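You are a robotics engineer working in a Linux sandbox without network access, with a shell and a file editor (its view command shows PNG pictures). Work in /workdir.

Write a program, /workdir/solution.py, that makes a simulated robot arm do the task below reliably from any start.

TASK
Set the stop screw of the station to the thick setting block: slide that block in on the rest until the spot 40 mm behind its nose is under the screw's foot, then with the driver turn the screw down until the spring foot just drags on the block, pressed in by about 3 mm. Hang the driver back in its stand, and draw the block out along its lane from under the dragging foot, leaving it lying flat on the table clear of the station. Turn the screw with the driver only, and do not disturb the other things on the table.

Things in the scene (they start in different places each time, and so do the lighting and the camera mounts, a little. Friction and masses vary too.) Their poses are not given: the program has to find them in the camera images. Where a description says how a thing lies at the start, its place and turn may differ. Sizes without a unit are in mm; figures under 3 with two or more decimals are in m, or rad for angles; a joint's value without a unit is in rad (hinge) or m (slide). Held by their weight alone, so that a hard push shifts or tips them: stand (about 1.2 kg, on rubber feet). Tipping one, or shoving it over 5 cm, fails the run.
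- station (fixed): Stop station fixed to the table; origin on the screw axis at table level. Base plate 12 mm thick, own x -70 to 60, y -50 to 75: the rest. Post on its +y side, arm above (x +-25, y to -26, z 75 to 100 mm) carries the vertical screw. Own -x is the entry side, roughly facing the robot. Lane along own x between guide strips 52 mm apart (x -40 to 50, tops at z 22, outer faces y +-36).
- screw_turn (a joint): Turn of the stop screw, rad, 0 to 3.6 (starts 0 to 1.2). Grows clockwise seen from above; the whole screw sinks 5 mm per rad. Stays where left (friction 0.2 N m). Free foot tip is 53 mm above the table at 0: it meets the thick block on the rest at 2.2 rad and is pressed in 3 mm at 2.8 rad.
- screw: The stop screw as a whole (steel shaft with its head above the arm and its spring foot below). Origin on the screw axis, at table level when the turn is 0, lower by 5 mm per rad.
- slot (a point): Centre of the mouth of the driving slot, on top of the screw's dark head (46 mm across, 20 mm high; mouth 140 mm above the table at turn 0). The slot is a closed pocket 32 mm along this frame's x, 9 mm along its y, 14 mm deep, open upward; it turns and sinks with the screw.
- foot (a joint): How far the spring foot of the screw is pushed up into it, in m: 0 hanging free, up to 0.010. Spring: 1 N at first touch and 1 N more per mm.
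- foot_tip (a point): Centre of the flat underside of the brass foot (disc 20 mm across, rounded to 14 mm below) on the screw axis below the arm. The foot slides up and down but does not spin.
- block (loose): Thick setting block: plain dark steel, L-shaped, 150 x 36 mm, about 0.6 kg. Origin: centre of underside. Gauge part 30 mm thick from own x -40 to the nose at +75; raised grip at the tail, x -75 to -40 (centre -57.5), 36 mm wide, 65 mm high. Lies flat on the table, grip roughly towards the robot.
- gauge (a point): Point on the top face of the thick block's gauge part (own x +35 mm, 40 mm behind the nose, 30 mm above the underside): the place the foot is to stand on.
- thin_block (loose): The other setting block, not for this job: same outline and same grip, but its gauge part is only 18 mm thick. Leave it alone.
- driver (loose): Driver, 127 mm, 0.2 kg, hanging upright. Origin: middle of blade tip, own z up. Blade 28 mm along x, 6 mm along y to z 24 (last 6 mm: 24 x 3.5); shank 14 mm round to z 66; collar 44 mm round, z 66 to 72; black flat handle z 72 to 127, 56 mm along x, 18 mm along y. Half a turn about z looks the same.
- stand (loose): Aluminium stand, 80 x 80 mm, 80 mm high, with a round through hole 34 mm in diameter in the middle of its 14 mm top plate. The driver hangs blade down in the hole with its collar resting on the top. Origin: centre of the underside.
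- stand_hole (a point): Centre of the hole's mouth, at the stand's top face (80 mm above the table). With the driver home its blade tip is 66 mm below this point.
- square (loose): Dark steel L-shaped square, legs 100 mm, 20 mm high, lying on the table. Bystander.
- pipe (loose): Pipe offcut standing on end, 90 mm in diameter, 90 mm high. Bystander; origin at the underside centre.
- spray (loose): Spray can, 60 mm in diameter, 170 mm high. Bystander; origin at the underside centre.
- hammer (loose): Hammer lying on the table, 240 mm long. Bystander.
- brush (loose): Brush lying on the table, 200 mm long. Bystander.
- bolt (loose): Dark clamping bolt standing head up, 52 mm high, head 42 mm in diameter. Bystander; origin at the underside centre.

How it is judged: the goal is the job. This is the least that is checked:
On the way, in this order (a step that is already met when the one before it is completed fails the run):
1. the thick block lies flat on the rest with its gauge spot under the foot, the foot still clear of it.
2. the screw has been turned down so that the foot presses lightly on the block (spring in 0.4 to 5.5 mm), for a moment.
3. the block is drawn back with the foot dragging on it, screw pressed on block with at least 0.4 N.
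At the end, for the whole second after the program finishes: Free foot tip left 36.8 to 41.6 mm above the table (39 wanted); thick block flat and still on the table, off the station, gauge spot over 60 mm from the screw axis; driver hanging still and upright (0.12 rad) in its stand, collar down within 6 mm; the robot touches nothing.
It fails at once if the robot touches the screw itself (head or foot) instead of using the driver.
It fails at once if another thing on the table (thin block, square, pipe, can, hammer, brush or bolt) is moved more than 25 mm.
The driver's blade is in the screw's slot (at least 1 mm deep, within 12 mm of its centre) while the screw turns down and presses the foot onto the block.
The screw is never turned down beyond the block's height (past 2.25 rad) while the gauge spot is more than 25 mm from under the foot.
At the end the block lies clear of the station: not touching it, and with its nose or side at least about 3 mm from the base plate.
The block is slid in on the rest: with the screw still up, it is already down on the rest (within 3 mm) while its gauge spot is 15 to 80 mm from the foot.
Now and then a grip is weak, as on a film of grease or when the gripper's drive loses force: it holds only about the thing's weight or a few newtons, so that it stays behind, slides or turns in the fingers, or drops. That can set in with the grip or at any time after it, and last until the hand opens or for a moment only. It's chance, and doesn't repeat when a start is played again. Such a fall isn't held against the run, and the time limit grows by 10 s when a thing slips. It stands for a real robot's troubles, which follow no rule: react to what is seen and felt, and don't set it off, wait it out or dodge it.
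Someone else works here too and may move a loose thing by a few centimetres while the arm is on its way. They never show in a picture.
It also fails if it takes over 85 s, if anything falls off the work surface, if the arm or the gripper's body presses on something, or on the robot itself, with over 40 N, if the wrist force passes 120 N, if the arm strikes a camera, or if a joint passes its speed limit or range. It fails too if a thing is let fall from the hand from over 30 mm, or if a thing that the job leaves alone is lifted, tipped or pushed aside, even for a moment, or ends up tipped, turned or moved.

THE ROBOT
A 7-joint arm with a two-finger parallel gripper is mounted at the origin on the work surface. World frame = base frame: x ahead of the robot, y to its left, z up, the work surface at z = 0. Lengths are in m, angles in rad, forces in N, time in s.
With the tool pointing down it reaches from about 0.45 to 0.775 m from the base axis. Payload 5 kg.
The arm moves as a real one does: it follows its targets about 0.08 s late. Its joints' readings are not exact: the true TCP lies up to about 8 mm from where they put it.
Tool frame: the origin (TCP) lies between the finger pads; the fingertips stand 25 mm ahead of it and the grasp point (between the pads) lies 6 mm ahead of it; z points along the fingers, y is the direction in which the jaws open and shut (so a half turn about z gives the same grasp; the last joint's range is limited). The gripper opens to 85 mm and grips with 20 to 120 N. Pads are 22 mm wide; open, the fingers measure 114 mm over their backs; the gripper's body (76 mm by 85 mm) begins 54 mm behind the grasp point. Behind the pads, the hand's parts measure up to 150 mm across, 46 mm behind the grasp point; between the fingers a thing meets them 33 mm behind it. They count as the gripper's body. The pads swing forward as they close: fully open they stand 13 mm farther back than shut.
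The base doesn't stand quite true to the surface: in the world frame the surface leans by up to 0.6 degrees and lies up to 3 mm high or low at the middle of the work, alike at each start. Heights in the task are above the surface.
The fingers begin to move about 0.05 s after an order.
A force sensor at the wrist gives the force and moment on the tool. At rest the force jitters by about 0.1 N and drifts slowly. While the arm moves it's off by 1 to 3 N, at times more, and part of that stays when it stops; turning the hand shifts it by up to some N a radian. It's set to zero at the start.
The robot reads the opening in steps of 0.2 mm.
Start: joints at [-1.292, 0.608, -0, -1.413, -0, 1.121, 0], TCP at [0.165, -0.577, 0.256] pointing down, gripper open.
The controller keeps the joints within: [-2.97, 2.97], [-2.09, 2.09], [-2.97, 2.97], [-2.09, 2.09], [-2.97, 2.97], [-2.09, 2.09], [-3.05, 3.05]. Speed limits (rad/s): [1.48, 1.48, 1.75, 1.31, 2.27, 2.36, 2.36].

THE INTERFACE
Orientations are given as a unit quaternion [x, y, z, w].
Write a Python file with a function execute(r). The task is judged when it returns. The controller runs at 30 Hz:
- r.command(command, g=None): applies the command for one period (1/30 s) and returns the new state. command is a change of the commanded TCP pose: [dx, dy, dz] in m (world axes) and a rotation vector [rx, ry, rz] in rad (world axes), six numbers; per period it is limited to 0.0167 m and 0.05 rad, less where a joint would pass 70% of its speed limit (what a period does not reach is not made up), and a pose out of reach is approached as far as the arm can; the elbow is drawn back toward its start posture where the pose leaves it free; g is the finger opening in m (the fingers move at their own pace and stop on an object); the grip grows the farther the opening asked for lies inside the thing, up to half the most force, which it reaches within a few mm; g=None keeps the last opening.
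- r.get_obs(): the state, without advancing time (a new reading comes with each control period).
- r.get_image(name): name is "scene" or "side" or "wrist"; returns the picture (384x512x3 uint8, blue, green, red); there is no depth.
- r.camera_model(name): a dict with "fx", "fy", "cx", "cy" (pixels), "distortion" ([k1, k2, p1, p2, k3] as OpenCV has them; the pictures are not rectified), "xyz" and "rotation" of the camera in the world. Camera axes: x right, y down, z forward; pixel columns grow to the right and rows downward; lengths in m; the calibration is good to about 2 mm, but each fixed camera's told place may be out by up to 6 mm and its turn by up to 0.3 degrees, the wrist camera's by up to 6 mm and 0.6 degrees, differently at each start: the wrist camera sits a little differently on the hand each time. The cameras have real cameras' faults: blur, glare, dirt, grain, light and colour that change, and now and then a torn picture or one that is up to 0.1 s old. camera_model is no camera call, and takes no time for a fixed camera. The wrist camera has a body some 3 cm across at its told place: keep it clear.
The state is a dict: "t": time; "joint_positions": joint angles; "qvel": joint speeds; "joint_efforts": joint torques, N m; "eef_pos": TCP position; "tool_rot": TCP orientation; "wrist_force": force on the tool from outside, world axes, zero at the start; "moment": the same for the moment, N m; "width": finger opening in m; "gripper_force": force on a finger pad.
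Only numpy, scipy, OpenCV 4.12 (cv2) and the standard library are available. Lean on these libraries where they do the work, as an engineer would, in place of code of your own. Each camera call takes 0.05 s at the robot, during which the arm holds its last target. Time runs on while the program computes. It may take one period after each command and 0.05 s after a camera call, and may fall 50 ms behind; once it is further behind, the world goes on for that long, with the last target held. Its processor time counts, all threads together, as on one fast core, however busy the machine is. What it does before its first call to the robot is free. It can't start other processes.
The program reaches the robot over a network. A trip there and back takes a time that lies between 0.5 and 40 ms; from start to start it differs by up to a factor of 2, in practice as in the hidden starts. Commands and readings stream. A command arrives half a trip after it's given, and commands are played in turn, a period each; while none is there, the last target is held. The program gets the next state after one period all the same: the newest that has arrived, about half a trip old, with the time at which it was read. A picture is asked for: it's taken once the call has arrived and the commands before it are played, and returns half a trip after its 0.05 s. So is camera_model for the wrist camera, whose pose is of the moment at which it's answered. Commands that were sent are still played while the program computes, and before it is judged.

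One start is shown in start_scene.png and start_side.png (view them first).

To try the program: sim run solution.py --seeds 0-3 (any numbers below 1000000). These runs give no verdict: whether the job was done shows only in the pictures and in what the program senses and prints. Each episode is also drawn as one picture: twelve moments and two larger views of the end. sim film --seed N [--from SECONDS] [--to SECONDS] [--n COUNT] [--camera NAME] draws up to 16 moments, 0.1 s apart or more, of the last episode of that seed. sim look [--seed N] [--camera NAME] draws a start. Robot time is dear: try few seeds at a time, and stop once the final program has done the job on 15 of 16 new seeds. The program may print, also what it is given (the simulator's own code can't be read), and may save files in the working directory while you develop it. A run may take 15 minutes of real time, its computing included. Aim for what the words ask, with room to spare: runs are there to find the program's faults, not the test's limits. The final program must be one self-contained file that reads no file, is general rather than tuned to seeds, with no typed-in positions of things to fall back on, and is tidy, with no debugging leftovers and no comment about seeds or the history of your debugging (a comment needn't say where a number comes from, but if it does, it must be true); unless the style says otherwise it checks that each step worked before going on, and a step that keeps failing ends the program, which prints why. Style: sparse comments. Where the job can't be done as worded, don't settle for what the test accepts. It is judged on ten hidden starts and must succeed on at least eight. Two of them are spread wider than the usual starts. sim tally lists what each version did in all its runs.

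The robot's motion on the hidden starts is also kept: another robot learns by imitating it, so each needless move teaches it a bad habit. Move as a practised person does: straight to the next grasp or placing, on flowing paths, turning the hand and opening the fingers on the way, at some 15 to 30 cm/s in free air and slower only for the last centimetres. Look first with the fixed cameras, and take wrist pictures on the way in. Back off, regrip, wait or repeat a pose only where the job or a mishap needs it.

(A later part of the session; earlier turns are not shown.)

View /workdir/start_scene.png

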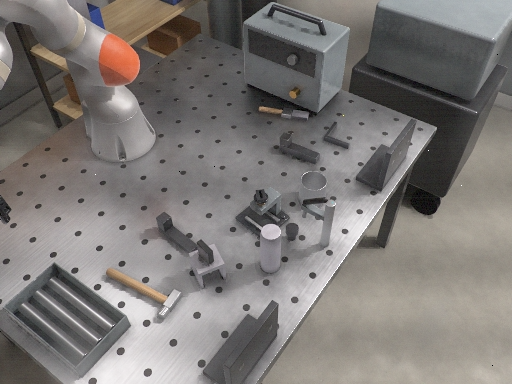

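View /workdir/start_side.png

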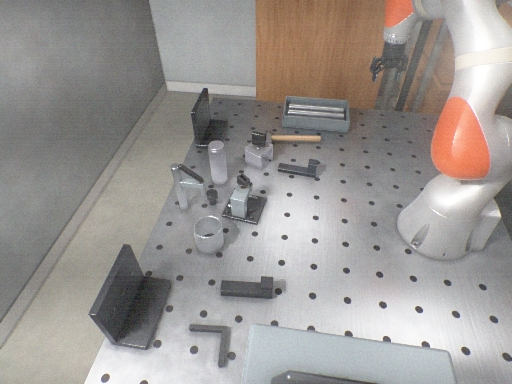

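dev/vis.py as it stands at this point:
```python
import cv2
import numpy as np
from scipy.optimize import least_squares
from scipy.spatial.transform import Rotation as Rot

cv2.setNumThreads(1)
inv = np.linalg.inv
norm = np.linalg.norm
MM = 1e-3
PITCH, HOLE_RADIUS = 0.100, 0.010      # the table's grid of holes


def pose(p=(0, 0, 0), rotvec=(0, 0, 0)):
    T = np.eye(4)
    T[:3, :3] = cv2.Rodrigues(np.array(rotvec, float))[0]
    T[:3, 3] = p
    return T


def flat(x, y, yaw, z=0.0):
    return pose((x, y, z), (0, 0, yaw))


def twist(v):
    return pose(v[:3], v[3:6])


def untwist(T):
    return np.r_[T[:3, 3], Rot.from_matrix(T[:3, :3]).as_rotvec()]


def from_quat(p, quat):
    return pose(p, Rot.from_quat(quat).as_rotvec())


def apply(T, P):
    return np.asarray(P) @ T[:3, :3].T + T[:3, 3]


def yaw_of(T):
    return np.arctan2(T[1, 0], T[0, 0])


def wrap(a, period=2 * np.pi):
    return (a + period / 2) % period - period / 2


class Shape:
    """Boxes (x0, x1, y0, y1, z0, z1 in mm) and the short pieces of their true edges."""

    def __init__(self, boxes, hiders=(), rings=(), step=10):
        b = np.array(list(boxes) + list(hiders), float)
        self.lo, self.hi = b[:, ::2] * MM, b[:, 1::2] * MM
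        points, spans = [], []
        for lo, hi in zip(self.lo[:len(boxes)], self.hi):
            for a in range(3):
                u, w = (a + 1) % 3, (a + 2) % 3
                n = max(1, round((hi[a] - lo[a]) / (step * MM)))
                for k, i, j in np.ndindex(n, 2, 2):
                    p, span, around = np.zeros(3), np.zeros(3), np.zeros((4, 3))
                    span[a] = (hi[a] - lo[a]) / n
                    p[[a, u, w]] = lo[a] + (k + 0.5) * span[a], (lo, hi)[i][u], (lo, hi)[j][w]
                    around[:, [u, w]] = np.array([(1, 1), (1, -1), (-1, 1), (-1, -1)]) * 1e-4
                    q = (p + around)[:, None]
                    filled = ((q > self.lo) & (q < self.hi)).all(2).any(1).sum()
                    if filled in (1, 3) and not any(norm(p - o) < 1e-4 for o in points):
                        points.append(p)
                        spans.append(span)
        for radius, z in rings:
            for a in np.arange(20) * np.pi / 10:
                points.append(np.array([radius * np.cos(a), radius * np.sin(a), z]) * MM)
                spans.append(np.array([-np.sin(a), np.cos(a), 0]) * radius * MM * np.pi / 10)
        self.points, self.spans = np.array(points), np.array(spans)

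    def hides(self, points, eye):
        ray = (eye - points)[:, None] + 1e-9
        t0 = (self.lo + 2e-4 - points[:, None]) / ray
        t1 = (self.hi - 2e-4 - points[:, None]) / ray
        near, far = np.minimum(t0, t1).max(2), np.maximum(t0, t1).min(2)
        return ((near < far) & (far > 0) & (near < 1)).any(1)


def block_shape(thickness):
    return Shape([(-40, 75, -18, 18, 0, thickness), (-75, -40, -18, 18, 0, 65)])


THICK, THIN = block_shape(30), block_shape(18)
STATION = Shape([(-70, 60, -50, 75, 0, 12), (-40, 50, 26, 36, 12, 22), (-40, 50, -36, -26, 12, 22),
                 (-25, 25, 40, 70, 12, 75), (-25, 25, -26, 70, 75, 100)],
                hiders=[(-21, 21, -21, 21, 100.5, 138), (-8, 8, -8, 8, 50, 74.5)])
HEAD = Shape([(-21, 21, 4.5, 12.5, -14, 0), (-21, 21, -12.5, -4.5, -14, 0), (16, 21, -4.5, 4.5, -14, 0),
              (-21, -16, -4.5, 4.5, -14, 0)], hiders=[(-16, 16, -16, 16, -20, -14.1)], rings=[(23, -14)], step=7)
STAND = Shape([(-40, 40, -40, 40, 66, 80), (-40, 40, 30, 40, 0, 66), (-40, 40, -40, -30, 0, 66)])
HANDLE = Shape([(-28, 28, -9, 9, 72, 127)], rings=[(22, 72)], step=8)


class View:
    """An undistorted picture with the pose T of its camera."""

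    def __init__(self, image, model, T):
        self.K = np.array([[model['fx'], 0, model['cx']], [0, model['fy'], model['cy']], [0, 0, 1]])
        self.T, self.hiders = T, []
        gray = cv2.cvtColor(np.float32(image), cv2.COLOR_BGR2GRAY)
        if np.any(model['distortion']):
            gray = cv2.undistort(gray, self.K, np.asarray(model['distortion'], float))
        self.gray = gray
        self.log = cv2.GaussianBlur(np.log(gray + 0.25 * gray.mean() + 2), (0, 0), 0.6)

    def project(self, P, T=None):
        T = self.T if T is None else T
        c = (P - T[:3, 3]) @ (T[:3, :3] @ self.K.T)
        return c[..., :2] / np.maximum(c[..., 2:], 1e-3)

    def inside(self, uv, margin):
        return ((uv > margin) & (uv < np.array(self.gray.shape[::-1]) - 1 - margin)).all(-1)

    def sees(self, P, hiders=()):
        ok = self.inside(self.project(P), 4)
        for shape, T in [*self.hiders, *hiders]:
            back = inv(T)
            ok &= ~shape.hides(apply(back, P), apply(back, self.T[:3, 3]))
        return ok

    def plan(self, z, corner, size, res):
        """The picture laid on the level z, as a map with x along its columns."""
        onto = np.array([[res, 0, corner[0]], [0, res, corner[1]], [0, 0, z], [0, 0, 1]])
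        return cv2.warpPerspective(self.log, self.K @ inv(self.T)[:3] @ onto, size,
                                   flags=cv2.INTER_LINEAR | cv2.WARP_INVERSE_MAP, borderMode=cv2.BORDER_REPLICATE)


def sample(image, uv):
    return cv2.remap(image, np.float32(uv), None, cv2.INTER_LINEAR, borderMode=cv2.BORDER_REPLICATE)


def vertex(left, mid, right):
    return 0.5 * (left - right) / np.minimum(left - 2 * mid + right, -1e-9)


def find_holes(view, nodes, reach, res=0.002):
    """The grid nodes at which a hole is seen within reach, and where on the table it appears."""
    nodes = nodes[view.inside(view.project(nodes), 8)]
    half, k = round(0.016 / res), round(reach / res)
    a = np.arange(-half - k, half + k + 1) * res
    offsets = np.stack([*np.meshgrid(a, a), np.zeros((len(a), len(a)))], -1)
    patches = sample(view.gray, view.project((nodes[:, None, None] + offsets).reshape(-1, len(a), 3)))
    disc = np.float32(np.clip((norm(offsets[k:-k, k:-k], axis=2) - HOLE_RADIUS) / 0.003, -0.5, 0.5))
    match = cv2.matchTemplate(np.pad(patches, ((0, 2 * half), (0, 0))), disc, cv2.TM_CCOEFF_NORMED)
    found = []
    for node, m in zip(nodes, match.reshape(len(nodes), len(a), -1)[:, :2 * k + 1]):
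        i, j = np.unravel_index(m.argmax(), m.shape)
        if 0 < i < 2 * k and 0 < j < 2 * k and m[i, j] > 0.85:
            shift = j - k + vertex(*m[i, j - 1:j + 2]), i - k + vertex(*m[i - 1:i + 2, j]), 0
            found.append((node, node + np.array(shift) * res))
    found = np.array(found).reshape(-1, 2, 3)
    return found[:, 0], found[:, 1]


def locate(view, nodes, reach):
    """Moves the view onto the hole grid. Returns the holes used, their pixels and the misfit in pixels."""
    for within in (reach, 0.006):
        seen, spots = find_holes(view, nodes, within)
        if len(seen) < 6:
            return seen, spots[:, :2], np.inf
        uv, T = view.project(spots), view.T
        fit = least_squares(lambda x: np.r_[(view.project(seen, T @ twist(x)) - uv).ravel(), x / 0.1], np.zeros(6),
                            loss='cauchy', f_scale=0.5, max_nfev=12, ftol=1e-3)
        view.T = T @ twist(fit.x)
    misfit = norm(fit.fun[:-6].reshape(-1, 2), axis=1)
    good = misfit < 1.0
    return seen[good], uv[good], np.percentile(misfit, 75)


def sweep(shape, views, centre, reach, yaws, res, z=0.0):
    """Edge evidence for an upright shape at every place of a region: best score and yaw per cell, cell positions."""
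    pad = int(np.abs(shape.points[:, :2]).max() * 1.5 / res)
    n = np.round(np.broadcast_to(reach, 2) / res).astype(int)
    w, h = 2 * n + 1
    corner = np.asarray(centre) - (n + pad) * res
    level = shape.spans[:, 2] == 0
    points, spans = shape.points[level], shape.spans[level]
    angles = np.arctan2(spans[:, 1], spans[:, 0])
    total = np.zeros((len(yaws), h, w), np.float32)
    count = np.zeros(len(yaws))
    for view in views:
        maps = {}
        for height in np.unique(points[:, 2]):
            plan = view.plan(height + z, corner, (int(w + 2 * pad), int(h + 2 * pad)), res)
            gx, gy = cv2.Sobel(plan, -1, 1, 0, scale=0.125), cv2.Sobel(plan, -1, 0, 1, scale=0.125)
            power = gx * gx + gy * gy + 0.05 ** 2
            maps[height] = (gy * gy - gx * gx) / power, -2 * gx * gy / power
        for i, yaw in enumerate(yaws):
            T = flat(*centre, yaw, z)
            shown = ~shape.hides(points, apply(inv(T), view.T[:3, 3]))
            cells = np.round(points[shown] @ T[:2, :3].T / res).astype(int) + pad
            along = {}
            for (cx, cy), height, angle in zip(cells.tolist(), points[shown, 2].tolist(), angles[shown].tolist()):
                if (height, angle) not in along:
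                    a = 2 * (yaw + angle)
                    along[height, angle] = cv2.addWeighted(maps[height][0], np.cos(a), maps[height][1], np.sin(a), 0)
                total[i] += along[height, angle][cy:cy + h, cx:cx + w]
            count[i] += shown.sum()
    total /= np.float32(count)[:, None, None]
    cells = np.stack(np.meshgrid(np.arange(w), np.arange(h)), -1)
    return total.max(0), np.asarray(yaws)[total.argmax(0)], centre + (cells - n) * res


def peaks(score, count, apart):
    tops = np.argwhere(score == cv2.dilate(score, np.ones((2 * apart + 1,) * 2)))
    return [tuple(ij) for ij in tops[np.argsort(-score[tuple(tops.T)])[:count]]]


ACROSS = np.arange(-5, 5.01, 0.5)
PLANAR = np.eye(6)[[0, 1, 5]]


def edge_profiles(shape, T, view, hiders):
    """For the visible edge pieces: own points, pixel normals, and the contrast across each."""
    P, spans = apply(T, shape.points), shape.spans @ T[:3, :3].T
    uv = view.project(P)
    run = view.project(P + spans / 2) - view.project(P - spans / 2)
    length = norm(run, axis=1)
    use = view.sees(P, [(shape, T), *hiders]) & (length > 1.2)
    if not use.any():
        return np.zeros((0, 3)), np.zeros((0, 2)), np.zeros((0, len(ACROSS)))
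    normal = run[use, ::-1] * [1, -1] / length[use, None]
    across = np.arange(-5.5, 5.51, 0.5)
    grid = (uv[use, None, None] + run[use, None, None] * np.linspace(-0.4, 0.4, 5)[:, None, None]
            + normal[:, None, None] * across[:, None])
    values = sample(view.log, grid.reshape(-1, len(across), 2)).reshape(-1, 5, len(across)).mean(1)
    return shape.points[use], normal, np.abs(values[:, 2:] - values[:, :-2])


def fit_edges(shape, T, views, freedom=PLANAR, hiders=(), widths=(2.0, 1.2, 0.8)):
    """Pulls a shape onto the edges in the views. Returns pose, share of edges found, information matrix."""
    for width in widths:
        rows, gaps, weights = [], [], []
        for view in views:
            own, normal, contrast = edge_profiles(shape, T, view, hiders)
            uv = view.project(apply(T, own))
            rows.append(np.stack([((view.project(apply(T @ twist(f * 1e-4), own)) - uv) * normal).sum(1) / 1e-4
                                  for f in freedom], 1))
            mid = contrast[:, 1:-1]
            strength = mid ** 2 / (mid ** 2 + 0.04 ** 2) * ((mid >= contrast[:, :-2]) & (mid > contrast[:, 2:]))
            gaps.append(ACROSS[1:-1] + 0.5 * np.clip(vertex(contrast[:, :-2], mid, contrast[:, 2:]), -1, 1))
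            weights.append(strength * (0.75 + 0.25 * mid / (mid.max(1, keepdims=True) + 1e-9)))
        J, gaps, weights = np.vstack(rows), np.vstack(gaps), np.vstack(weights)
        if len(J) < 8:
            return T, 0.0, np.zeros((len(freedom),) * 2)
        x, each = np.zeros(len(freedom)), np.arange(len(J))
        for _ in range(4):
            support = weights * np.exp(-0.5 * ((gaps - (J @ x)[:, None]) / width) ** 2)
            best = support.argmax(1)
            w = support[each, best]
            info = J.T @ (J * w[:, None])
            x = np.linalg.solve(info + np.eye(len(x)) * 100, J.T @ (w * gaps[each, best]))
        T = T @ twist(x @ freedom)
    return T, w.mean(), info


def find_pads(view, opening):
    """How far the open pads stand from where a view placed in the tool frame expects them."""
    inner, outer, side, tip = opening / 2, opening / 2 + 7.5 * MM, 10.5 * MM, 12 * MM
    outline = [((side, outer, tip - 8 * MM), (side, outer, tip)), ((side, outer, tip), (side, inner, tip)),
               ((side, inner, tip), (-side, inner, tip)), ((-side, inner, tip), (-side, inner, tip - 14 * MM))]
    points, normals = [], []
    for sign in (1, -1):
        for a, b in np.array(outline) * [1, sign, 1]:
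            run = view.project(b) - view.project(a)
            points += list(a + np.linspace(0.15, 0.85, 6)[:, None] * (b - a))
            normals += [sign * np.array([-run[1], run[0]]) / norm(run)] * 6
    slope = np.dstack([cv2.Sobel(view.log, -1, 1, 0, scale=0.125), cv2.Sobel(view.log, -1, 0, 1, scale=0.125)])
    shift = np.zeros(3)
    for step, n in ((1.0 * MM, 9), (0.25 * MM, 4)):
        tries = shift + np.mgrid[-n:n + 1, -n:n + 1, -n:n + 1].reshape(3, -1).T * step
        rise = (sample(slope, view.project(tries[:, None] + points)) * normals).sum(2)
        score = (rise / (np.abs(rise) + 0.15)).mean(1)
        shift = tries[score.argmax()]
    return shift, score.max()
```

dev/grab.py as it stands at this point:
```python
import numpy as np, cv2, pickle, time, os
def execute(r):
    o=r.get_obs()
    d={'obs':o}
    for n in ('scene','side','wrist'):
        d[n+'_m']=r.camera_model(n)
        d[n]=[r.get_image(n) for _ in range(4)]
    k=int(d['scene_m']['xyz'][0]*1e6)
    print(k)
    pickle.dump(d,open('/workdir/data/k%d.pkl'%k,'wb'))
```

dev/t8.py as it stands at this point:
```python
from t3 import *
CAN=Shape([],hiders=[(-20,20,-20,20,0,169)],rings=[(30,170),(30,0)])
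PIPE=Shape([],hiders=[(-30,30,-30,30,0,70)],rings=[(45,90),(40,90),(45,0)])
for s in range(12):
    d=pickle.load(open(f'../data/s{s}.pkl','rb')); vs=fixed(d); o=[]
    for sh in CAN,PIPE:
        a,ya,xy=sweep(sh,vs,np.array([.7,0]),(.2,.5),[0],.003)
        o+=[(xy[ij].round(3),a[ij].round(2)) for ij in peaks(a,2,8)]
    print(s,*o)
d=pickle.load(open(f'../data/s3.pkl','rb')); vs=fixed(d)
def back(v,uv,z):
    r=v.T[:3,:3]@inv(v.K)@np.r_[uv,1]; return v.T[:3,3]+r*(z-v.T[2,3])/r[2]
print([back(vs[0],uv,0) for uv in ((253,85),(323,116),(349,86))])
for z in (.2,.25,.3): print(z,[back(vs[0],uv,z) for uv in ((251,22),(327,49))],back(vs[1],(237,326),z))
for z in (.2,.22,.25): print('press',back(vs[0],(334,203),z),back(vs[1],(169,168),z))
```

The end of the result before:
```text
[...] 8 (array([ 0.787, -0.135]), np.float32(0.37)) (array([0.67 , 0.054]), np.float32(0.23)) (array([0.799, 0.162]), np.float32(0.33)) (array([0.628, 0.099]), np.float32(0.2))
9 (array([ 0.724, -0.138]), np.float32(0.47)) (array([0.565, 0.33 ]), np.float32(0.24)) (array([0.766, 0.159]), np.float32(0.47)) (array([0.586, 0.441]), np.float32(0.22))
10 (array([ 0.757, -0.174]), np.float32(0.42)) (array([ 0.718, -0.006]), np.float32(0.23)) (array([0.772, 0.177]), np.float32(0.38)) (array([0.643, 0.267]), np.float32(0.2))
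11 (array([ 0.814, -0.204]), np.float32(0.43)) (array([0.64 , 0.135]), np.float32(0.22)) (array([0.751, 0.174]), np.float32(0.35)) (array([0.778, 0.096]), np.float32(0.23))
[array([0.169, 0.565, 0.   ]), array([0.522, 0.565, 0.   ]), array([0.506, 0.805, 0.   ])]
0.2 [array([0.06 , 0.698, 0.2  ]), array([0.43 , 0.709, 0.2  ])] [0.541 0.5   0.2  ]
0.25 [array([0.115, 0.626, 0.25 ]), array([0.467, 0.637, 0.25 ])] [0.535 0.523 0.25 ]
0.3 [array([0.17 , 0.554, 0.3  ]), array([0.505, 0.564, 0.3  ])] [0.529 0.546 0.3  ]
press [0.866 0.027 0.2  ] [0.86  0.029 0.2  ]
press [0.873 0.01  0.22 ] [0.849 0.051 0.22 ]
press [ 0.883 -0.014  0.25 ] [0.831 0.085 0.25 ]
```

```bash
cd /workdir/dev; python3 - <<'E'
s=open('vis.py').read()
s=s.replace("HANDLE = Shape([(-28, 28, -9, 9, 72, 127)], rings=[(22, 72)], step=8)",
'''HOLE = Shape([], hiders=[(-1, 1, -1, 1, 0, 1)], rings=[(17, 80)])
HANDLE = Shape([(-26.5, 26.5, -8.5, 8.5, 72, 125)], rings=[(21.5, 72)], step=8)   # rounded edges make it look small
DRIVER = Shape([(-26.5, 26.5, -8.5, 8.5, 72, 125), (-14, 14, -3, 3, 6, 24), (-12, 12, -1.75, 1.75, 0, 6)],
               hiders=[(-19, 19, -10, 10, 66, 71.5), (-10, 10, -19, 19, 66, 71.5), (-15, 15, -15, 15, 66, 71.5)],
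               rings=[(21.5, 72)], step=6)
CAN = Shape([], hiders=[(-20, 20, -20, 20, 0, 169)], rings=[(30, 170), (30, 0)])


def hand_shape(opening):
    y = opening / MM / 2
    return Shape([], hiders=[(-42, 42, -45, 45, -100, -46), (-45, 45, -45, 45, -300, -140),
                             (-20, 20, -y - 38, y + 38, -100, -24),
                             (-13, 13, y - 1, y + 16, -30, 27 - y / 4), (-13, 13, -y - 16, 1 - y, -30, 27 - y / 4)])''')
s=s.replace("10.5 * MM, 12 * MM","10.5 * MM, 11 * MM")
s=s.replace("from scipy.optimize","from scipy.ndimage import convolve1d\nfrom scipy.optimize")
open('vis.py','w').write(s)
E
cat > ctl.py <<'E'


# ---------------------------------------------------------------- the arm

DT = 1 / 30
SHOULDER, UPPER_ARM, FOREARM, HAND = 0.36, 0.42, 0.40, 0.2744
LINKS = [(SHOULDER, 2, 1), (0, 1, 1), (UPPER_ARM, 2, 1), (0, 1, -1), (FOREARM, 2, 1), (0, 1, 1), (HAND, 2, 1)]
HALF_TURN = pose(rotvec=(0, 0, np.pi))
JOINT_SPEEDS = 0.6 * np.array([1.48, 1.48, 1.31, 2.36, 2.1])    # joints 1, 2, 4, 6, 7
FOLDED = 0.418          # least distance from shoulder to wrist, a little inside the elbow's limit
LAST_JOINT = 2.95
FAST, BRISK, SLOW, CREEP = 0.28, 0.14, 0.06, 0.015
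UP = np.array([0, 0, 1.0, 0, 0])


class Mishap(Exception):
    """A step did not work out; it may be tried again."""


class GiveUp(Exception):
    """The job cannot go on."""


def forward(q):
    T = np.eye(4)
    for (length, axis, sign), angle in zip(LINKS, q):
        T = T @ pose((0, 0, length), np.eye(3)[axis] * sign * angle)
    return T @ HALF_TURN


def hand_pose(u):
    """A hand place is (x, y, z, yaw, lean): pointing down, the wrist leaning toward the camera's side."""
    return flat(u[0], u[1], u[3], u[2]) @ pose(rotvec=(0, u[4], 0)) @ np.diag([1.0, -1, -1, 1])


def hand_place(T, near_yaw):
    yaw = near_yaw + wrap(np.arctan2(T[0, 1], -T[1, 1]) - near_yaw)
    return np.r_[T[:3, 3], yaw, np.arctan2(-T[2, 0], -T[2, 2])]


def wrist_of(u):
    x, y, z, yaw, lean = np.transpose(u)
    return (x + HAND * np.sin(lean) * np.cos(yaw), y + HAND * np.sin(lean) * np.sin(yaw),
            z + HAND * np.cos(lean) - SHOULDER)


def stretch(u):
    return norm(wrist_of(u), axis=0)


def rough_joints(u):
    x, y, z = wrist_of(u)
    d, swing = np.minimum(stretch(u), 0.815), np.arctan2(y, x)
    elbow = np.arccos((d ** 2 - UPPER_ARM ** 2 - FOREARM ** 2) / (2 * UPPER_ARM * FOREARM))
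    shoulder = np.arctan2(np.hypot(x, y), z) - np.arcsin(FOREARM * np.sin(elbow) / d)
    return np.stack([swing, shoulder, elbow, u[..., 4] - shoulder - elbow, swing - u[..., 3]], -1)


def within_reach(u):
    """Hand places too near the base, pushed outward."""
    x, y, z = wrist_of(u)
    short = np.maximum(np.sqrt(np.maximum((FOLDED - 0.002) ** 2 - z * z, 0) / (x * x + y * y)) - 1, 0)
    return u + np.stack([x * short, y * short, 0 * x, 0 * x, 0 * x], -1)


def least_lean(places, most):
    places = np.array(places)
    for lean in np.arange(0, most, 0.01):
        places[:, 4] = lean
        if stretch(places).min() >= FOLDED:
            return lean
    return most


def timed_path(start, legs, blend):
    """One hand place per period through legs of (place, speed), with rounded corners and soft ends."""
    places, speeds = [start], []
    for place, speed in legs:
        n = 1 + int(norm(place[:3] - places[-1][:3]) / 0.01)
        places += list(np.linspace(places[-1], place, n + 1)[1:])
        speeds += [speed] * n
    places = np.vstack([start, within_reach(np.array(places[1:]))])
    step = np.diff(places, axis=0)
    spent = np.max([norm(step[:, :3], axis=1) / speeds, norm(step[:, 3:], axis=1) / 1.3,
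                    (np.abs(np.diff(rough_joints(places), axis=0)) / JOINT_SPEEDS).max(1)], 0)
    clock = np.r_[0, np.cumsum(spent + 1e-6)]
    half = max(1, round(blend / DT / 2))
    ticks = np.arange(1 - half, clock[-1] / DT + half + 1) * DT
    path = np.stack([np.interp(ticks, clock, column) for column in places.T], 1)
    window = np.hanning(2 * half + 3)[1:-1]
    return convolve1d(path, window / window.sum(), axis=0, mode='nearest')


class Calibration:
    """Kalman filter over the base's pose on the table, the wrist camera's mount and the joints' offsets."""

    def __init__(self, mount):
        self.told_mount = mount
        self.x = np.zeros(19)
        self.P = np.diag(np.r_[0.01, 0.01, 0.003, [0.008] * 3, [0.004] * 3, [0.005] * 3, [0.004] * 7] ** 2)

    def tool(self, q, x=None):
        x = self.x if x is None else x
        return twist(x[:6]) @ forward(q + x[12:])

    def mount(self, x=None):
        x = self.x if x is None else x
        return pose(x[6:9]) @ self.told_mount @ pose(rotvec=x[9:12])

    def update(self, miss, noise, gate):
        """miss(x) is a measurement's misfit; it is dropped if it lies beyond the gate."""
        e = miss(self.x)
        H = np.stack([(e - miss(self.x + d)) / 1e-5 for d in np.eye(19) * 1e-5], 1)
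        S = inv(H @ self.P @ H.T + noise)
        if e @ S @ e > gate:
            return False
        gain = self.P @ H.T @ S
        self.x, self.P = self.x + gain @ e, self.P - gain @ H @ self.P
        return True

    def see_pads(self, shift):
        middle = np.array([0, 0, 0.011])
        seen = apply(inv(self.told_mount), middle + shift)
        self.update(lambda x: apply(self.mount(x), seen) - middle, np.diag([0.6 * MM, 0.4 * MM, MM]) ** 2, 40)

    def see_holes(self, view, holes, q):
        uv = view.project(holes)
        J = np.stack([(view.project(holes, view.T @ twist(d)) - uv).ravel() / 1e-5 for d in np.eye(6) * 1e-5], 1)
        noise = inv(J.T @ J) * 0.35 ** 2 + np.diag([0.2 * MM] * 3 + [0.0004] * 3) ** 2
        return self.update(lambda x: untwist(inv(self.tool(q, x) @ self.mount(x)) @ view.T), noise, 40)


class Arm:
    """Streams hand places, given in the table's frame, to the robot."""

    def __init__(self, r):
        self.r, self.state = r, r.get_obs()
        self.sent = from_quat(self.state['eef_pos'], self.state['tool_rot'])
        self.lens = r.camera_model('wrist')
        self.cal = Calibration(inv(self.sent) @ from_quat(self.lens['xyz'], self.lens['rotation']))
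        self.forces = [self.state['wrist_force']] * 4
        self.opening = None
        self.place = hand_place(self.sent, 0)
        self.rebase()

    @property
    def tool(self):
        return self.cal.tool(self.state['joint_positions'])

    @property
    def here(self):
        return hand_place(self.tool, self.place[3])

    @property
    def force(self):
        return np.mean(self.forces[-2:], 0)

    def to_robot(self):
        return forward(self.state['joint_positions']) @ inv(self.tool)

    def rebase(self):
        """Restates the standing command in the table's frame, so that a new calibration causes no jump."""
        T = inv(self.to_robot()) @ self.sent
        self.place = hand_place(T, self.place[3])
        self.roll = untwist(inv(hand_pose(self.place)) @ T)

    def step(self, place):
        self.place, self.roll = place, 0.85 * self.roll
        want = self.to_robot() @ hand_pose(place) @ twist(self.roll)
        shift, turn = want[:3, 3] - self.sent[:3, 3], Rot.from_matrix(want[:3, :3] @ self.sent[:3, :3].T).as_rotvec()
        shift, turn = shift / max(1, norm(shift) / 0.016), turn / max(1, norm(turn) / 0.049)
        self.sent = pose(self.sent[:3, 3] + shift, (Rot.from_rotvec(turn) * Rot.from_matrix(self.sent[:3, :3])).as_rotvec())
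        self.state = self.r.command(np.r_[shift, turn], self.opening)
        self.forces = self.forces[-3:] + [self.state['wrist_force']]

    def move(self, *legs, until=None, blend=0.4):
        """Follows the legs. If until() comes true the hand stops where it is and True is returned."""
        for place in timed_path(self.place, legs, blend):
            self.step(place)
            if until and until():
                self.step(self.here)
                return True
        return False

    def settle(self):
        for _ in range(12):
            self.step(self.place)
            if np.abs(self.state['qvel']).max() < 0.012:
                break

    def resync(self):
        """At rest in free air the command is where the hand is; a joint's limit may have cut it short."""
        now = from_quat(self.state['eef_pos'], self.state['tool_rot'])
        gap = untwist(inv(now) @ self.sent)
        if norm(gap[:3]) > 1.5 * MM or norm(gap[3:]) > 0.01:
            print('RESYNC', gap)
            self.sent = now
        self.rebase()

    def fingers(self, opening):
        """Orders an opening and waits for the fingers to get there or to stop on something."""
        self.opening, widths = opening, [self.state['width']]
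        for n in range(45):
            self.step(self.place)
            widths.append(self.state['width'])
            if n > 4 and (abs(widths[-1] - opening) < 3 * MM or abs(widths[-1] - widths[-4]) < 0.3 * MM):
                break
        return widths[-1]

    def felt(self, limit, upward=None):
        """A test for the force having changed by limit, or having risen by upward."""
        zero = np.mean(self.forces, 0)
        return lambda: norm(self.force - zero) > limit or (self.force - zero)[2] > (upward or limit)


# ---------------------------------------------------------------- routes

def footprint(T, x0, x1, y0, y1, top, margin):
    return inv(T), np.array([x0, y0]) * MM, np.array([x1, y1]) * MM, top * MM, margin * MM


def needed_height(places, body, obstacles):
    """Least TCP height at each place. body lists (x, y, radius, depth below the TCP) in the hand's heading."""
    c, s = np.cos(places[:, 3]), np.sin(places[:, 3])
    need = np.zeros(len(places))
    for x, y, radius, depth in body:
        P = np.c_[places[:, 0] + c * x - s * y, places[:, 1] + s * x + c * y, 0 * c]
        for back, lo, hi, top, margin in obstacles:
            own = apply(back, P)[:, :2]
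            near = norm(own - np.clip(own, lo, hi), axis=1) < radius + margin
            need[near] = np.maximum(need[near], top + depth + 0.014)
    return need


def route(start, goal, body, obstacles, vias=(), floor=0.0):
    """Legs of the cheapest way, direct or by one of the vias, pulled taut over what stands in between."""
    ways = []
    for corners in [(start, goal)] + [(start, via, goal) for via in vias]:
        ground = np.r_[0, np.cumsum(norm(np.diff(corners, axis=0)[:, :2], axis=1) + 1e-4)]
        s = np.linspace(0, ground[-1], 8 + int(ground[-1] / 0.008))
        places = np.stack([np.interp(s, ground, column) for column in np.transpose(corners)], 1)
        places[:, 2] = np.linspace(start[2], goal[2], len(s))
        places[1:-1] = within_reach(places[1:-1])
        z = np.maximum(places[:, 2], np.maximum(needed_height(places, body, obstacles), floor))
        i = 0
        while i < len(z) - 1:
            slopes = (z[i + 1:] - z[i]) / (s[i + 1:] - s[i])
            j = i + 1 + slopes.argmax()
            z[i:j + 1] = np.linspace(z[i], z[j], j - i + 1)
            i = j
        places[:, 2] = z
        ways.append(np.vstack([start, places, goal]))
    best = min(ways, key=lambda w: norm(np.diff(w[:, :3], axis=0), axis=1).sum() + 1.5 * w[:, 2].max())
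    return [(place, FAST) for place in best[1:]]


# ---------------------------------------------------------------- the job

REST = 0.012
GRIP_X, GRIP_Z, GRIP_WIDTH = -0.0575, 0.058, 0.036     # where the block is held, in its own frame
NOSE, GAUGE = 0.075, 0.035
HANG, HANDLE_Z, HANDLE_WIDTH = 0.014, 0.107, 0.018     # blade tip's height at home; where the handle is held
MOUTH, PITCH_PER_RAD, SET_TURN, BACKLASH, BLADE_DEPTH = 0.140, 0.005, 2.8, 0.11, 0.011
SCREW_MOTION = np.array([[0, 0, -PITCH_PER_RAD, 0, 0, -1]])
IN_JAWS = np.eye(6)[[0, 2, 4]]

BARE_HAND = [(0, 0, 0.055, 0.025), (0, 0, 0.08, -0.03), (0.085, 0, 0.03, -0.07)]
WITH_BLOCK = BARE_HAND[1:] + [(x, 0, 0.022, GRIP_Z) for x in (0, 0.03, 0.06, 0.09, 0.115)] + [(0, 0, 0.035, 0.025)]
WITH_DRIVER = BARE_HAND + [(0, 0, 0.016, HANDLE_Z)]


class Job:
    def __init__(self, r):
        self.r, self.arm = r, Arm(r)
        self.cameras = {name: r.camera_model(name) for name in ('scene', 'side')}
        self.camera_poses = {name: from_quat(m['xyz'], m['rotation']) for name, m in self.cameras.items()}
        self.held = None
        self.driver_home = True

    # ---- looking

    def fixed_views(self, frames=1):
        views = [View(np.mean([self.r.get_image(name) for _ in range(frames)], 0), model, self.camera_poses[name])
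                 for name, model in self.cameras.items()]
        for view in views:
            view.hiders = [(hand_shape(self.arm.state['width']), self.arm.tool)]
        return views

    def wrist_view(self, free=True):
        """A wrist picture placed on the hole grid; it also sharpens the arm's calibration."""
        arm = self.arm
        arm.settle()
        for _ in range(3):
            image = self.r.get_image('wrist')
            arm.state = self.r.get_obs()
            view = View(image, arm.lens, arm.tool @ arm.cal.mount())
            holes, misfit = locate(view, self.nodes, 0.024 if self.first_picture else 0.012)
            ok = misfit < 0.6 and (not free or arm.cal.see_holes(view, holes, arm.state['joint_positions']))
            print('  pic', len(holes), round(misfit, 2), ok, (untwist(inv(arm.tool @ arm.cal.mount()) @ view.T) * 1e3).round(1))
            if ok:
                self.first_picture = False
                break
        else:
            view.T = arm.tool @ arm.cal.mount()
        if free:
            arm.resync()
        view.hiders = [(hand_shape(arm.state['width']), view.T @ inv(arm.cal.mount()))]
        return view

    def survey(self):
        arm = self.arm
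        self.nodes = np.mgrid[-2:10, -8:9, 0:1].reshape(3, -1).T * PITCH
        views = self.fixed_views(2)
        shifts = np.vstack([np.diff(find_holes(view, self.nodes, 0.048, 0.003), axis=0)[0] for view in views])
        if len(shifts) < 20:
            raise Mishap('the table cannot be made out')
        self.nodes = self.nodes + np.median(shifts, 0)
        for name, view in zip(self.cameras, views):
            if locate(view, self.nodes, 0.024)[1] > 0.6:
                raise Mishap(f'the {name} picture is spoilt')
            self.camera_poses[name] = view.T

        middle, reach = np.array([0.58, 0.0]), (0.26, 0.54)     # all that the hand can get at
        self.station, found = search(STATION, views, middle, (0.22, 0.3), np.arange(-0.9, 0.91, 0.1), count=1)[0]
        if found < 0.45:
            raise Mishap('the station is not seen')
        self.find_stand(views, middle, reach, 0.004)
        self.find_blocks(views, middle, reach)
        self.can = search(CAN, views, middle + (0.1, 0), (0.22, 0.54), [0.0], count=1)[0][0]
        self.turn = self.read_turn(views, -0.1, 1.35)[0]
        print('survey', found, self.turn)

    def calibrate(self):
        arm = self.arm
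        self.first_picture = True
        for _ in range(3):
            view = View(self.r.get_image('wrist'), arm.lens, arm.cal.told_mount)
            shift, score = find_pads(view, arm.state['width'])
            if score > 0.35:
                break
        else:
            raise Mishap('the fingers are not seen')
        arm.cal.see_pads(shift)
        view.T = arm.tool @ arm.cal.mount()
        holes, misfit = locate(view, self.nodes, 0.036)
        print('pads', shift, score, len(holes), misfit)
        if misfit < 0.6:
            arm.cal.see_holes(view, holes, arm.state['joint_positions'])
        arm.rebase()

    def find_stand(self, views, centre, reach, res):
        stand, stand_yaw, cells = sweep(STAND, views, centre, reach, np.arange(20) * np.pi / 20, res)
        handle, handle_yaw, _ = sweep(HANDLE, views, centre, reach, np.arange(20) * np.pi / 20, res, HANG)
        fits = []
        for ij in peaks(stand + cv2.dilate(handle, np.ones((3, 3))), 2, 6):
            driver, a, _ = fit_edges(HANDLE, flat(*cells[ij], handle_yaw[ij], HANG), views)
            base, b, _ = fit_edges(STAND, flat(*cells[ij], stand_yaw[ij]), views, hiders=[(HANDLE, driver)])
            fits.append((a + b, base, driver))
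        found, base, driver = max(fits, key=lambda f: f[0])
        print('stand', round(found, 2), untwist(base).round(4), untwist(inv(base) @ driver).round(4))
        if found < 0.85:
            raise Mishap('the driver is not seen in its stand')
        self.stand, self.driver = base, driver

    def find_blocks(self, views, centre, reach):
        """Finds the two likeliest blocks, and tells them apart by which thickness suits which."""
        yaws, found = np.arange(-1.3, 1.31, 0.1), []
        for shape in (THICK, THIN):
            for T, _ in search(shape, views, centre, reach, yaws, count=3):
                if all(norm((T - other)[:2, 3]) > 0.06 for other in [self.station] + [f[0][0] for f in found]):
                    found.append([max((fit_edges(s, T @ pose((0, y, 0)), views) for y in (-0.004, 0, 0.004)),
                                      key=lambda f: f[1]) for s in (THICK, THIN)])
        pairs = [(a[0][1] + b[1][1], a[0], b[1]) for a in found for b in found if a is not b]
        pairs.sort(key=lambda p: -p[0])
        print('blocks', [round(p[0], 2) for p in pairs[:3]], untwist(pairs[0][1][0]).round(4))
        if not pairs or pairs[0][0] < 1.1:
            raise Mishap('the two blocks are not seen')
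        self.block, self.thin = pairs[0][1][0], pairs[0][2][0]

    def head(self, turn):
        return self.station @ flat(0, 0, -turn, MOUTH - PITCH_PER_RAD * turn)

    def read_turn(self, views, least, most, hiders=()):
        fits = [fit_edges(HEAD, self.head(turn), views, SCREW_MOTION, hiders, (1.5, 0.8))
                for turn in np.arange(least, most + 0.01, 0.2)]
        T, found, _ = max(fits, key=lambda f: f[1])
        return (MOUTH - T[2, 3]) / PITCH_PER_RAD, found

    def obstacles(self, block=True):
        things = [footprint(self.station, -25, 25, -26, 70, 140, 2), footprint(self.station, -70, 60, -50, 75, 22, 2),
                  footprint(self.stand, -40, 40, -40, 40, 80, 20), footprint(self.can, -30, 30, -30, 30, 170, 20),
                  footprint(self.thin, -75, -40, -18, 18, 65, 20), footprint(self.thin, -75, 75, -18, 18, 18, 20)]
        if self.driver_home:
            things.append(footprint(self.stand, -22, 22, -22, 22, 141, 25))
        if block:
            things.append(footprint(self.block, -75, -40, -18, 18, 77, 10))
        return things

    # ---- the block

    def grip_place(self, block, lean=0.0):
        return np.r_[apply(block, (GRIP_X, 0, GRIP_Z)), yaw_of(block), lean]

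    def in_lane(self, nose, height=REST):
        return self.station @ pose((nose - NOSE, 0, height))

    def carrying(self, thing, yaw=None):
        """The hand place that brings the held thing to a pose."""
        return hand_place(thing @ inv(self.held), self.arm.place[3] if yaw is None else yaw)

    def grasp_block(self, lean_for):
        arm = self.arm
        arm.opening = 0.07
        hover = self.grip_place(self.block, lean_for()) + 0.075 * UP
        arm.move(*route(arm.place, hover, BARE_HAND, self.obstacles()))
        view = self.wrist_view()
        before = self.block
        z = before[2, 3]
        self.block, found = search(THICK, [view], before[:2, 3], 0.06, yaw_of(before) + np.arange(-0.4, 0.41, 0.1), 0.003, z, 2,
                                   [(STATION, self.station)])[0]
        print('block', round(found, 2), (untwist(inv(before) @ self.block) * 1e3).round(1))
        if found < 0.4:
            raise Mishap('the block is not seen from the hand')
        grip = self.grip_place(self.block, lean_for())
        if arm.move((grip + 0.045 * UP, BRISK), (grip + 0.012 * UP, BRISK), (grip, SLOW), until=arm.felt(12), blend=0.27):
            raise Mishap('the fingers met something on the way to the block')
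        width = arm.fingers(GRIP_WIDTH - 0.02)
        print('grip', width, arm.state['gripper_force'])
        if abs(width - GRIP_WIDTH) > 3 * MM:
            raise Mishap('the block is not between the fingers')
        self.held = inv(hand_pose(grip)) @ self.block

    def insert_block(self):
        arm = self.arm
        entry, seated = self.in_lane(-0.036, 0.036), self.in_lane(NOSE - GAUGE)
        self.grasp_block(lambda: least_lean([self.grip_place(T) for T in (self.block, entry)], 0.27))
        lifted, goal = arm.place + 0.03 * UP, self.carrying(entry)
        vias = [self.carrying(entry @ pose((x, y, 0))) for x in (0, -0.03) for y in (-0.07, -0.12, 0.11)]
        arm.move((lifted, BRISK), *route(lifted, goal, WITH_BLOCK, self.obstacles(block=False), vias, GRIP_Z + 0.036))
        view = self.wrist_view()
        T, found, _ = fit_edges(THICK, arm.tool @ self.held, [view], np.eye(6)[[0, 1, 2, 4, 5]])
        print('in hand', round(found, 2), (untwist(inv(arm.tool @ self.held) @ T) * 1e3).round(1))
        landing = self.carrying(self.in_lane(-0.028))
        touched = arm.move((landing + 0.005 * UP, SLOW), (landing - 0.005 * UP, CREEP), until=arm.felt(12, 3.5), blend=0.2)
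        drop = arm.place[2] - landing[2]
        print('landed', touched, drop)
        if arm.move((self.carrying(seated) + drop * UP, 0.08), until=arm.felt(20), blend=0.27):
            raise Mishap('the block jams in the lane')
        arm.settle()
        self.block = seated
        arm.fingers(0.06)

    def draw_block(self):
        arm = self.arm
        out = self.in_lane(-0.085)
        self.grasp_block(lambda: least_lean([self.grip_place(self.in_lane(-0.085, 0))], 0.33))
        end = self.carrying(out)
        arm.move((end, 0.1), until=arm.felt(25), blend=0.27)
        touched = arm.move((end - (REST - 0.004) * UP, SLOW), (end - (REST + 0.006) * UP, CREEP), until=arm.felt(12, 3.5), blend=0.2)
        print('down', touched, arm.place[2] - end[2])
        arm.fingers(0.06)
        arm.move((arm.place + 0.075 * UP, FAST))
        view = self.wrist_view()
        T, found, _ = fit_edges(THICK, self.in_lane(-0.085, 0), [view], widths=(3, 2, 1))
        print('final', found, untwist(inv(self.station) @ T))

    # ---- the driver

    def slot_yaw(self):
        """Of the two ways round that the blade fits, the hand's yaw that leaves the last joint most room."""
        azimuth = np.arctan2(self.station[1, 3], self.station[0, 3])
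        span = SET_TURN + BACKLASH - self.turn
        options = yaw_of(self.station) - self.turn + np.array([0, np.pi])
        return min(options, key=lambda yaw: max(abs(azimuth - yaw), abs(azimuth - yaw + span)))

    def handle_place(self, toward):
        here, (x, y) = self.arm.place[3], self.driver[:2, 3]
        options = [yaw for yaw in yaw_of(self.driver) + np.pi * np.arange(-2, 3) if abs(np.arctan2(y, x) - yaw) < LAST_JOINT - 0.2]
        yaw = min(options, key=lambda yaw: max(abs(yaw - here), abs(toward - yaw)))
        return np.array([x, y, HANG + HANDLE_Z, yaw, 0])

    def take_driver(self):
        arm = self.arm
        arm.opening = 0.055
        grip = self.handle_place(self.slot_yaw())
        clear = arm.place + 0.04 * UP
        arm.move((clear, FAST), *route(clear, grip + 0.075 * UP, BARE_HAND, self.obstacles()))
        self.find_stand([self.wrist_view()], self.stand[:2, 3], 0.06, 0.003)
        grip = self.handle_place(arm.place[3])
        if arm.move((grip + 0.05 * UP, BRISK), (grip + 0.012 * UP, BRISK), (grip, SLOW), until=arm.felt(10), blend=0.27):
            raise Mishap('the fingers met something on the way to the driver')
        width = arm.fingers(0.0)
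        print('grip', width, arm.state['gripper_force'])
        self.held = pose((0, 0, HANDLE_Z)) @ np.diag([1.0, -1, -1, 1])
        self.driver_home = False

    def over_slot(self, height, yaw):
        return self.carrying(flat(*self.station[:2, 3], yaw, self.head(self.turn)[2, 3] + height), yaw)

    def set_screw(self):
        arm = self.arm
        out = np.r_[self.stand[:2, 3], arm.place[2] + 0.085, arm.place[3:]]
        yaw = self.slot_yaw()
        hover = self.over_slot(0.025, yaw) - 0.02 * np.array([np.cos(yaw), np.sin(yaw), 0, 0, 0])
        arm.move((out - 0.07 * UP, SLOW), (out, BRISK), *route(out, hover, WITH_DRIVER, self.obstacles()))
        view = self.wrist_view()
        driver = arm.tool @ self.held
        T, found, _ = fit_edges(DRIVER, driver, [view], np.eye(6)[[0, 1, 2, 4]])
        print('in hand', round(found, 2), (untwist(inv(driver) @ T) * 1e3).round(1))
        self.turn, found = self.read_turn([view], self.turn - 0.2, self.turn + 0.2, [(DRIVER, driver)])
        T, f2, _ = fit_edges(HEAD, self.head(self.turn), [view], hiders=[(DRIVER, driver)])
        print('turn', self.turn, found, f2, (untwist(inv(self.head(self.turn)) @ T) * 1e3).round(1))
        yaw += wrap(yaw_of(self.head(self.turn)) - yaw, np.pi)
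        stopped = arm.move((self.over_slot(0.01, yaw), BRISK), (self.over_slot(0.003, yaw), SLOW),
                           (self.over_slot(-BLADE_DEPTH, yaw), 0.025), until=arm.felt(15, 6), blend=0.2)
        print('insert', stopped, arm.place[2] - self.over_slot(0, yaw)[2])
        if stopped:
            raise GiveUp('blocked')
        span = SET_TURN + BACKLASH - self.turn
        self.turn = SET_TURN
        arm.move((self.over_slot(-BLADE_DEPTH, yaw - span), FAST), until=arm.felt(35))
        views = [self.wrist_view(False)] + self.fixed_views()
        for v in (views, views[:1], views[1:]):
            print('turned', self.read_turn(v, 2.2, 3.2, [(DRIVER, arm.tool @ self.held)]))

    def hang_driver(self):
        arm = self.arm
        free = arm.place + [0, 0, 0, BACKLASH, 0]
        out = free + 0.035 * UP
        azimuth = np.arctan2(self.stand[1, 3], self.stand[0, 3])
        yaw = np.clip((out[3] + yaw_of(self.station)) / 2, azimuth - 2.5, azimuth + 2.5)
        hover = self.carrying(flat(*self.stand[:2, 3], yaw, 0.11), yaw)
        arm.move((free, SLOW), (free + 0.018 * UP, SLOW), (out, BRISK), *route(out, hover, WITH_DRIVER, self.obstacles()))
        view = self.wrist_view()
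        before = self.stand
        self.stand, found = search(STAND, [view], before[:2, 3], 0.06, yaw_of(before) + np.arange(-0.4, 0.41, 0.1), 0.003, 0, 2,
                                   [(DRIVER, arm.tool @ self.held)])[0]
        print('stand', round(found, 2), (untwist(inv(before) @ self.stand) * 1e3).round(1))
        home = self.carrying(flat(*self.stand[:2, 3], yaw, HANG))
        touched = arm.move((home + 0.078 * UP, BRISK), (home + 0.055 * UP, SLOW), (home + 0.01 * UP, BRISK), (home + 0.004 * UP, SLOW),
                           (home - 0.005 * UP, CREEP), until=arm.felt(12, 4), blend=0.2)
        print('hung', touched, arm.place[2] - home[2])
        arm.fingers(0.05)
        self.driver_home = True
        arm.move((arm.place + 0.06 * UP, FAST))

    def run(self):
        for step in (self.survey, self.calibrate, self.insert_block, self.take_driver, self.set_screw, self.hang_driver, self.draw_block):
            print('==', step.__name__, round(self.arm.state['t'], 2))
            step()


def execute(r):
    try:
        Job(r).run()
    except (GiveUp, Mishap) as reason:
        print('Stopped:', reason)
E
python3 - <<'E'
s=open('vis.py').read()
s=s.replace("return seen, spots[:, :2], np.inf","return seen, np.inf").replace("""    good = misfit < 1.0
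    return seen[good], uv[good], np.percentile(misfit, 75)""","""    return seen[misfit < 1.0], np.percentile(misfit, 75)""").replace("Returns the holes used, their pixels and the misfit in pixels.","Returns the holes used and the misfit in pixels.")
s=s.replace('''

def find_pads(''','''

def search(shape, views, centre, reach, yaws, res=0.004, z=0.0, count=3, hiders=()):
    """The likeliest poses of an upright shape in a region with the share of edges found, best first."""
    score, yaw, cells = sweep(shape, views, centre, reach, yaws, res, z)
    fits = [fit_edges(shape, flat(*cells[ij], yaw[ij], z), views, hiders=hiders)[:2] for ij in peaks(score, count, 5)]
    return sorted(fits, key=lambda f: -f[1])


def find_pads(''')
open('vis.py','w').write(s)
E
cat > wrap.py <<'E'


_execute = execute
def execute(r):
    import pickle, traceback, builtins
    np.set_printoptions(suppress=True, precision=4, linewidth=160)
    L = {'log': [], 'pics': [], 'out': []}
    class W:
        def command(self, c, g=None):
            s = r.command(c, g); L['log'].append((np.array(c), g, s)); return s
        def get_obs(self): return r.get_obs()
        def camera_model(self, n):
            L[n] = r.camera_model(n); return L[n]
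        def get_image(self, n):
            im = r.get_image(n); L['pics'].append((n, im, r.get_obs())); return im
    def p(*a):
        t = r.get_obs()['t']; L['out'].append((t, ' '.join(map(str, a)))); builtins.print('%5.1f' % t, *a)
    globals()['print'] = p
    init = Job.__init__
    def keep(self, r):
        L['job'] = self; init(self, r)
    Job.__init__ = keep
    try:
        _execute(W())
    except Exception:
        builtins.print(traceback.format_exc())
    j = L.pop('job'); Job.__init__ = init
    L['vars'] = {k: v for k, v in vars(j).items() if isinstance(v, (np.ndarray, float, dict))}
    L['cal'] = (j.arm.cal.x, j.arm.cal.told_mount)
    k = int(L['scene']['xyz'][0] * 1e6); builtins.print('KEY', k)
    pickle.dump(L, open('/workdir/data/k%d.pkl' % k, 'wb'))
E
cat > go.sh <<'E'
#!/bin/bash
cd /workdir
[ -f dev/ctl.py ] && cat dev/vis.py dev/ctl.py > solution.py
cat solution.py dev/wrap.py > dev/logged.py
sim run dev/logged.py --seeds $1 > /tmp/o.txt; cat /tmp/o.txt
python3 - <<'P'
import re,os
for s,k in re.findall(r'seed (\d+): .*?KEY (\d+)',open('/tmp/o.txt').read(),re.S): os.rename(f'data/k{k}.pkl',f'data/r{s}.pkl')
P
E
chmod +x go.sh; cat vis.py ctl.py > ../solution.py
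cat > t9.py <<'E'
import sys,pickle,time; sys.path.insert(0,'/workdir')
from solution import *
np.set_printoptions(suppress=True,precision=4,linewidth=160)
class Fake:
    def __init__(s,d): s.d=d; s.n={}
    def get_obs(s): return s.d['obs']
    def camera_model(s,n): return s.d[n+'_m']
    def get_image(s,n): s.n[n]=s.n.get(n,-1)+1; return s.d[n][s.n[n]%len(s.d[n])]
if __name__=='__main__':
  for s in range(12):
    d=pickle.load(open(f'../data/s{s}.pkl','rb')); t=time.process_time()
    j=Job(Fake(d)); print('seed',s); j.survey(); j.calibrate(); print(time.process_time()-t)
E
OMP_NUM_THREADS=1 python3 t9.py
```

```text
seed 0
stand 1.46 [0.5717 0.2684 0.     0.     0.     0.3596] [ 0.0002 -0.      0.014   0.      0.      0.323 ]
blocks [np.float64(1.52), np.float64(1.19), np.float64(1.18)] [ 0.4278 -0.3129  0.      0.      0.      0.0766]
survey 0.6249717785196186 1.1234643648029952
pads [-0.0035  0.0018 -0.0025] 0.4982022354113205 24 0.3782107231474561
0.5483991500000001
seed 1
stand 1.28 [ 0.648  -0.2885  0.      0.      0.      2.7686] [ 0.0002 -0.0003  0.014  -0.     -0.     -1.7393]
blocks [np.float64(1.47), np.float64(1.16), np.float64(1.09)] [ 0.4345 -0.1696  0.      0.      0.      0.3244]
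survey 0.729799124880548 0.634606832233614
pads [-0.0025 -0.004  -0.0018] 0.5775824455880746 21 0.20761094956481077
0.5630410029999999
seed 2
stand 1.2 [0.5436 0.4279 0.     0.     0.     0.4616] [-0.0004  0.0003  0.014   0.      0.      2.6343]
blocks [np.float64(1.48), np.float64(1.17), np.float64(1.17)] [ 0.4956 -0.1966  0.      0.      0.     -0.2356]
survey 0.6295915303024527 0.4581642986571932
pads [-0.0047  0.0008  0.    ] 0.5258635618770026 21 0.16855932656924685
0.5630583949999999
seed 3
stand 1.33 [ 0.5434 -0.2101  0.      0.      0.      2.919 ] [-0.0005  0.0012  0.014  -0.     -0.     -1.9462]
blocks [np.float64(1.41), np.float64(1.17), np.float64(1.08)] [ 0.5117 -0.3463  0.      0.      0.     -0.7466]
survey 0.6709850448770601 0.890431971616773
pads [ 0.0003  0.     -0.0035] 0.6562573595371846 19 0.1920755213293286
0.5307942159999999
seed 4
stand 1.5 [0.6002 0.3439 0.     0.     0.     0.4615] [ 0.0013 -0.001   0.014   0.      0.     -0.0213]
blocks [np.float64(1.5), np.float64(1.22), np.float64(1.14)] [ 0.4964 -0.1688  0.      0.      0.     -0.4498]
survey 0.6382014472333554 0.28527775936516564
pads [0.0008 0.     0.004 ] 0.6207013144354678 22 0.16244366817233566
0.5404147419999998
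seed 5
stand 1.27 [ 0.5277 -0.2806  0.      0.      0.      2.7294] [ 0.0001  0.0001  0.014   0.      0.     -0.3418]
blocks [np.float64(1.4), np.float64(1.16), np.float64(1.07)] [0.4603 0.3601 0.     0.     0.     0.5888]
survey 0.7540986598237236 0.4784998293579257
pads [0.004  0.0013 0.0023] 0.638942856889139 19 0.23608793244262366
0.5470687009999997
seed 6
stand 1.29 [0.6508 0.2686 0.     0.     0.     2.7092] [-0.0021  0.0005  0.014  -0.     -0.     -2.3739]
blocks [np.float64(1.4), np.float64(1.12), np.float64(1.11)] [ 0.6132  0.1788  0.      0.      0.     -0.6027]
survey 0.6785940232067021 1.1272131807440688
pads [-0.0003  0.0018 -0.0053] 0.6168268462930322 21 0.20981118478575034
0.5461678400000003
seed 7
stand 1.3 [0.5273 0.3155 0.     0.     0.     0.4942] [-0.0002 -0.0004  0.014   0.      0.      1.7376]
blocks [np.float64(1.41), np.float64(1.04), np.float64(1.02)] [ 0.4436 -0.335   0.      0.      0.      0.4725]
survey 0.6479261593344807 0.9299043615750513
pads [-0.0003 -0.0018 -0.002 ] 0.6310154823052759 19 0.1509024474413535
0.5322952450000003
seed 8
stand 1.17 [0.6023 0.3586 0.     0.     0.     2.91  ] [-0.0002 -0.0009  0.014   0.      0.     -1.4318]
blocks [np.float64(1.37), np.float64(1.15), np.float64(0.95)] [ 0.5522  0.1807  0.      0.      0.     -0.1949]
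survey 0.6968209985538144 0.6807398485795702
pads [-0.0018 -0.0023 -0.002 ] 0.5045365606014202 24 0.11952009264580477
0.5533432969999996
seed 9
stand 1.15 [0.5735 0.4432 0.     0.     0.     2.9908] [ 0.0008 -0.0004  0.014  -0.     -0.     -2.0296]
blocks [np.float64(1.54), np.float64(1.24), np.float64(1.15)] [0.5238 0.3275 0.     0.     0.     0.4669]
survey 0.6853759911487046 0.9229322257911399
pads [ 0.      0.0023 -0.0023] 0.5170217553710456 20 0.2051887662936583
0.5673343199999996
seed 10
stand 1.25 [0.6373 0.2695 0.     0.     0.     2.7816] [ 0.0007 -0.0003  0.014   0.      0.      0.0635]
blocks [np.float64(1.54), np.float64(1.19), np.float64(1.14)] [ 0.5509 -0.1567  0.      0.      0.      0.5582]
survey 0.6342169766380497 0.5435644089336222
pads [-0.0037 -0.0037  0.002 ] 0.66809370624549 20 0.33241520651850953
0.5736260679999994
seed 11
stand 1.24 [0.577  0.4088 0.     0.     0.     0.245 ] [0.0005 0.0006 0.014  0.     0.     1.9062]
blocks [np.float64(1.48), np.float64(1.19), np.float64(1.15)] [0.5201 0.2459 0.     0.     0.     0.4313]
survey 0.6963637857697018 0.7258479219177716
pads [-0.0047  0.0015  0.001 ] 0.7314062677495506 23 0.11699347772099208
0.5380111830000001
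```

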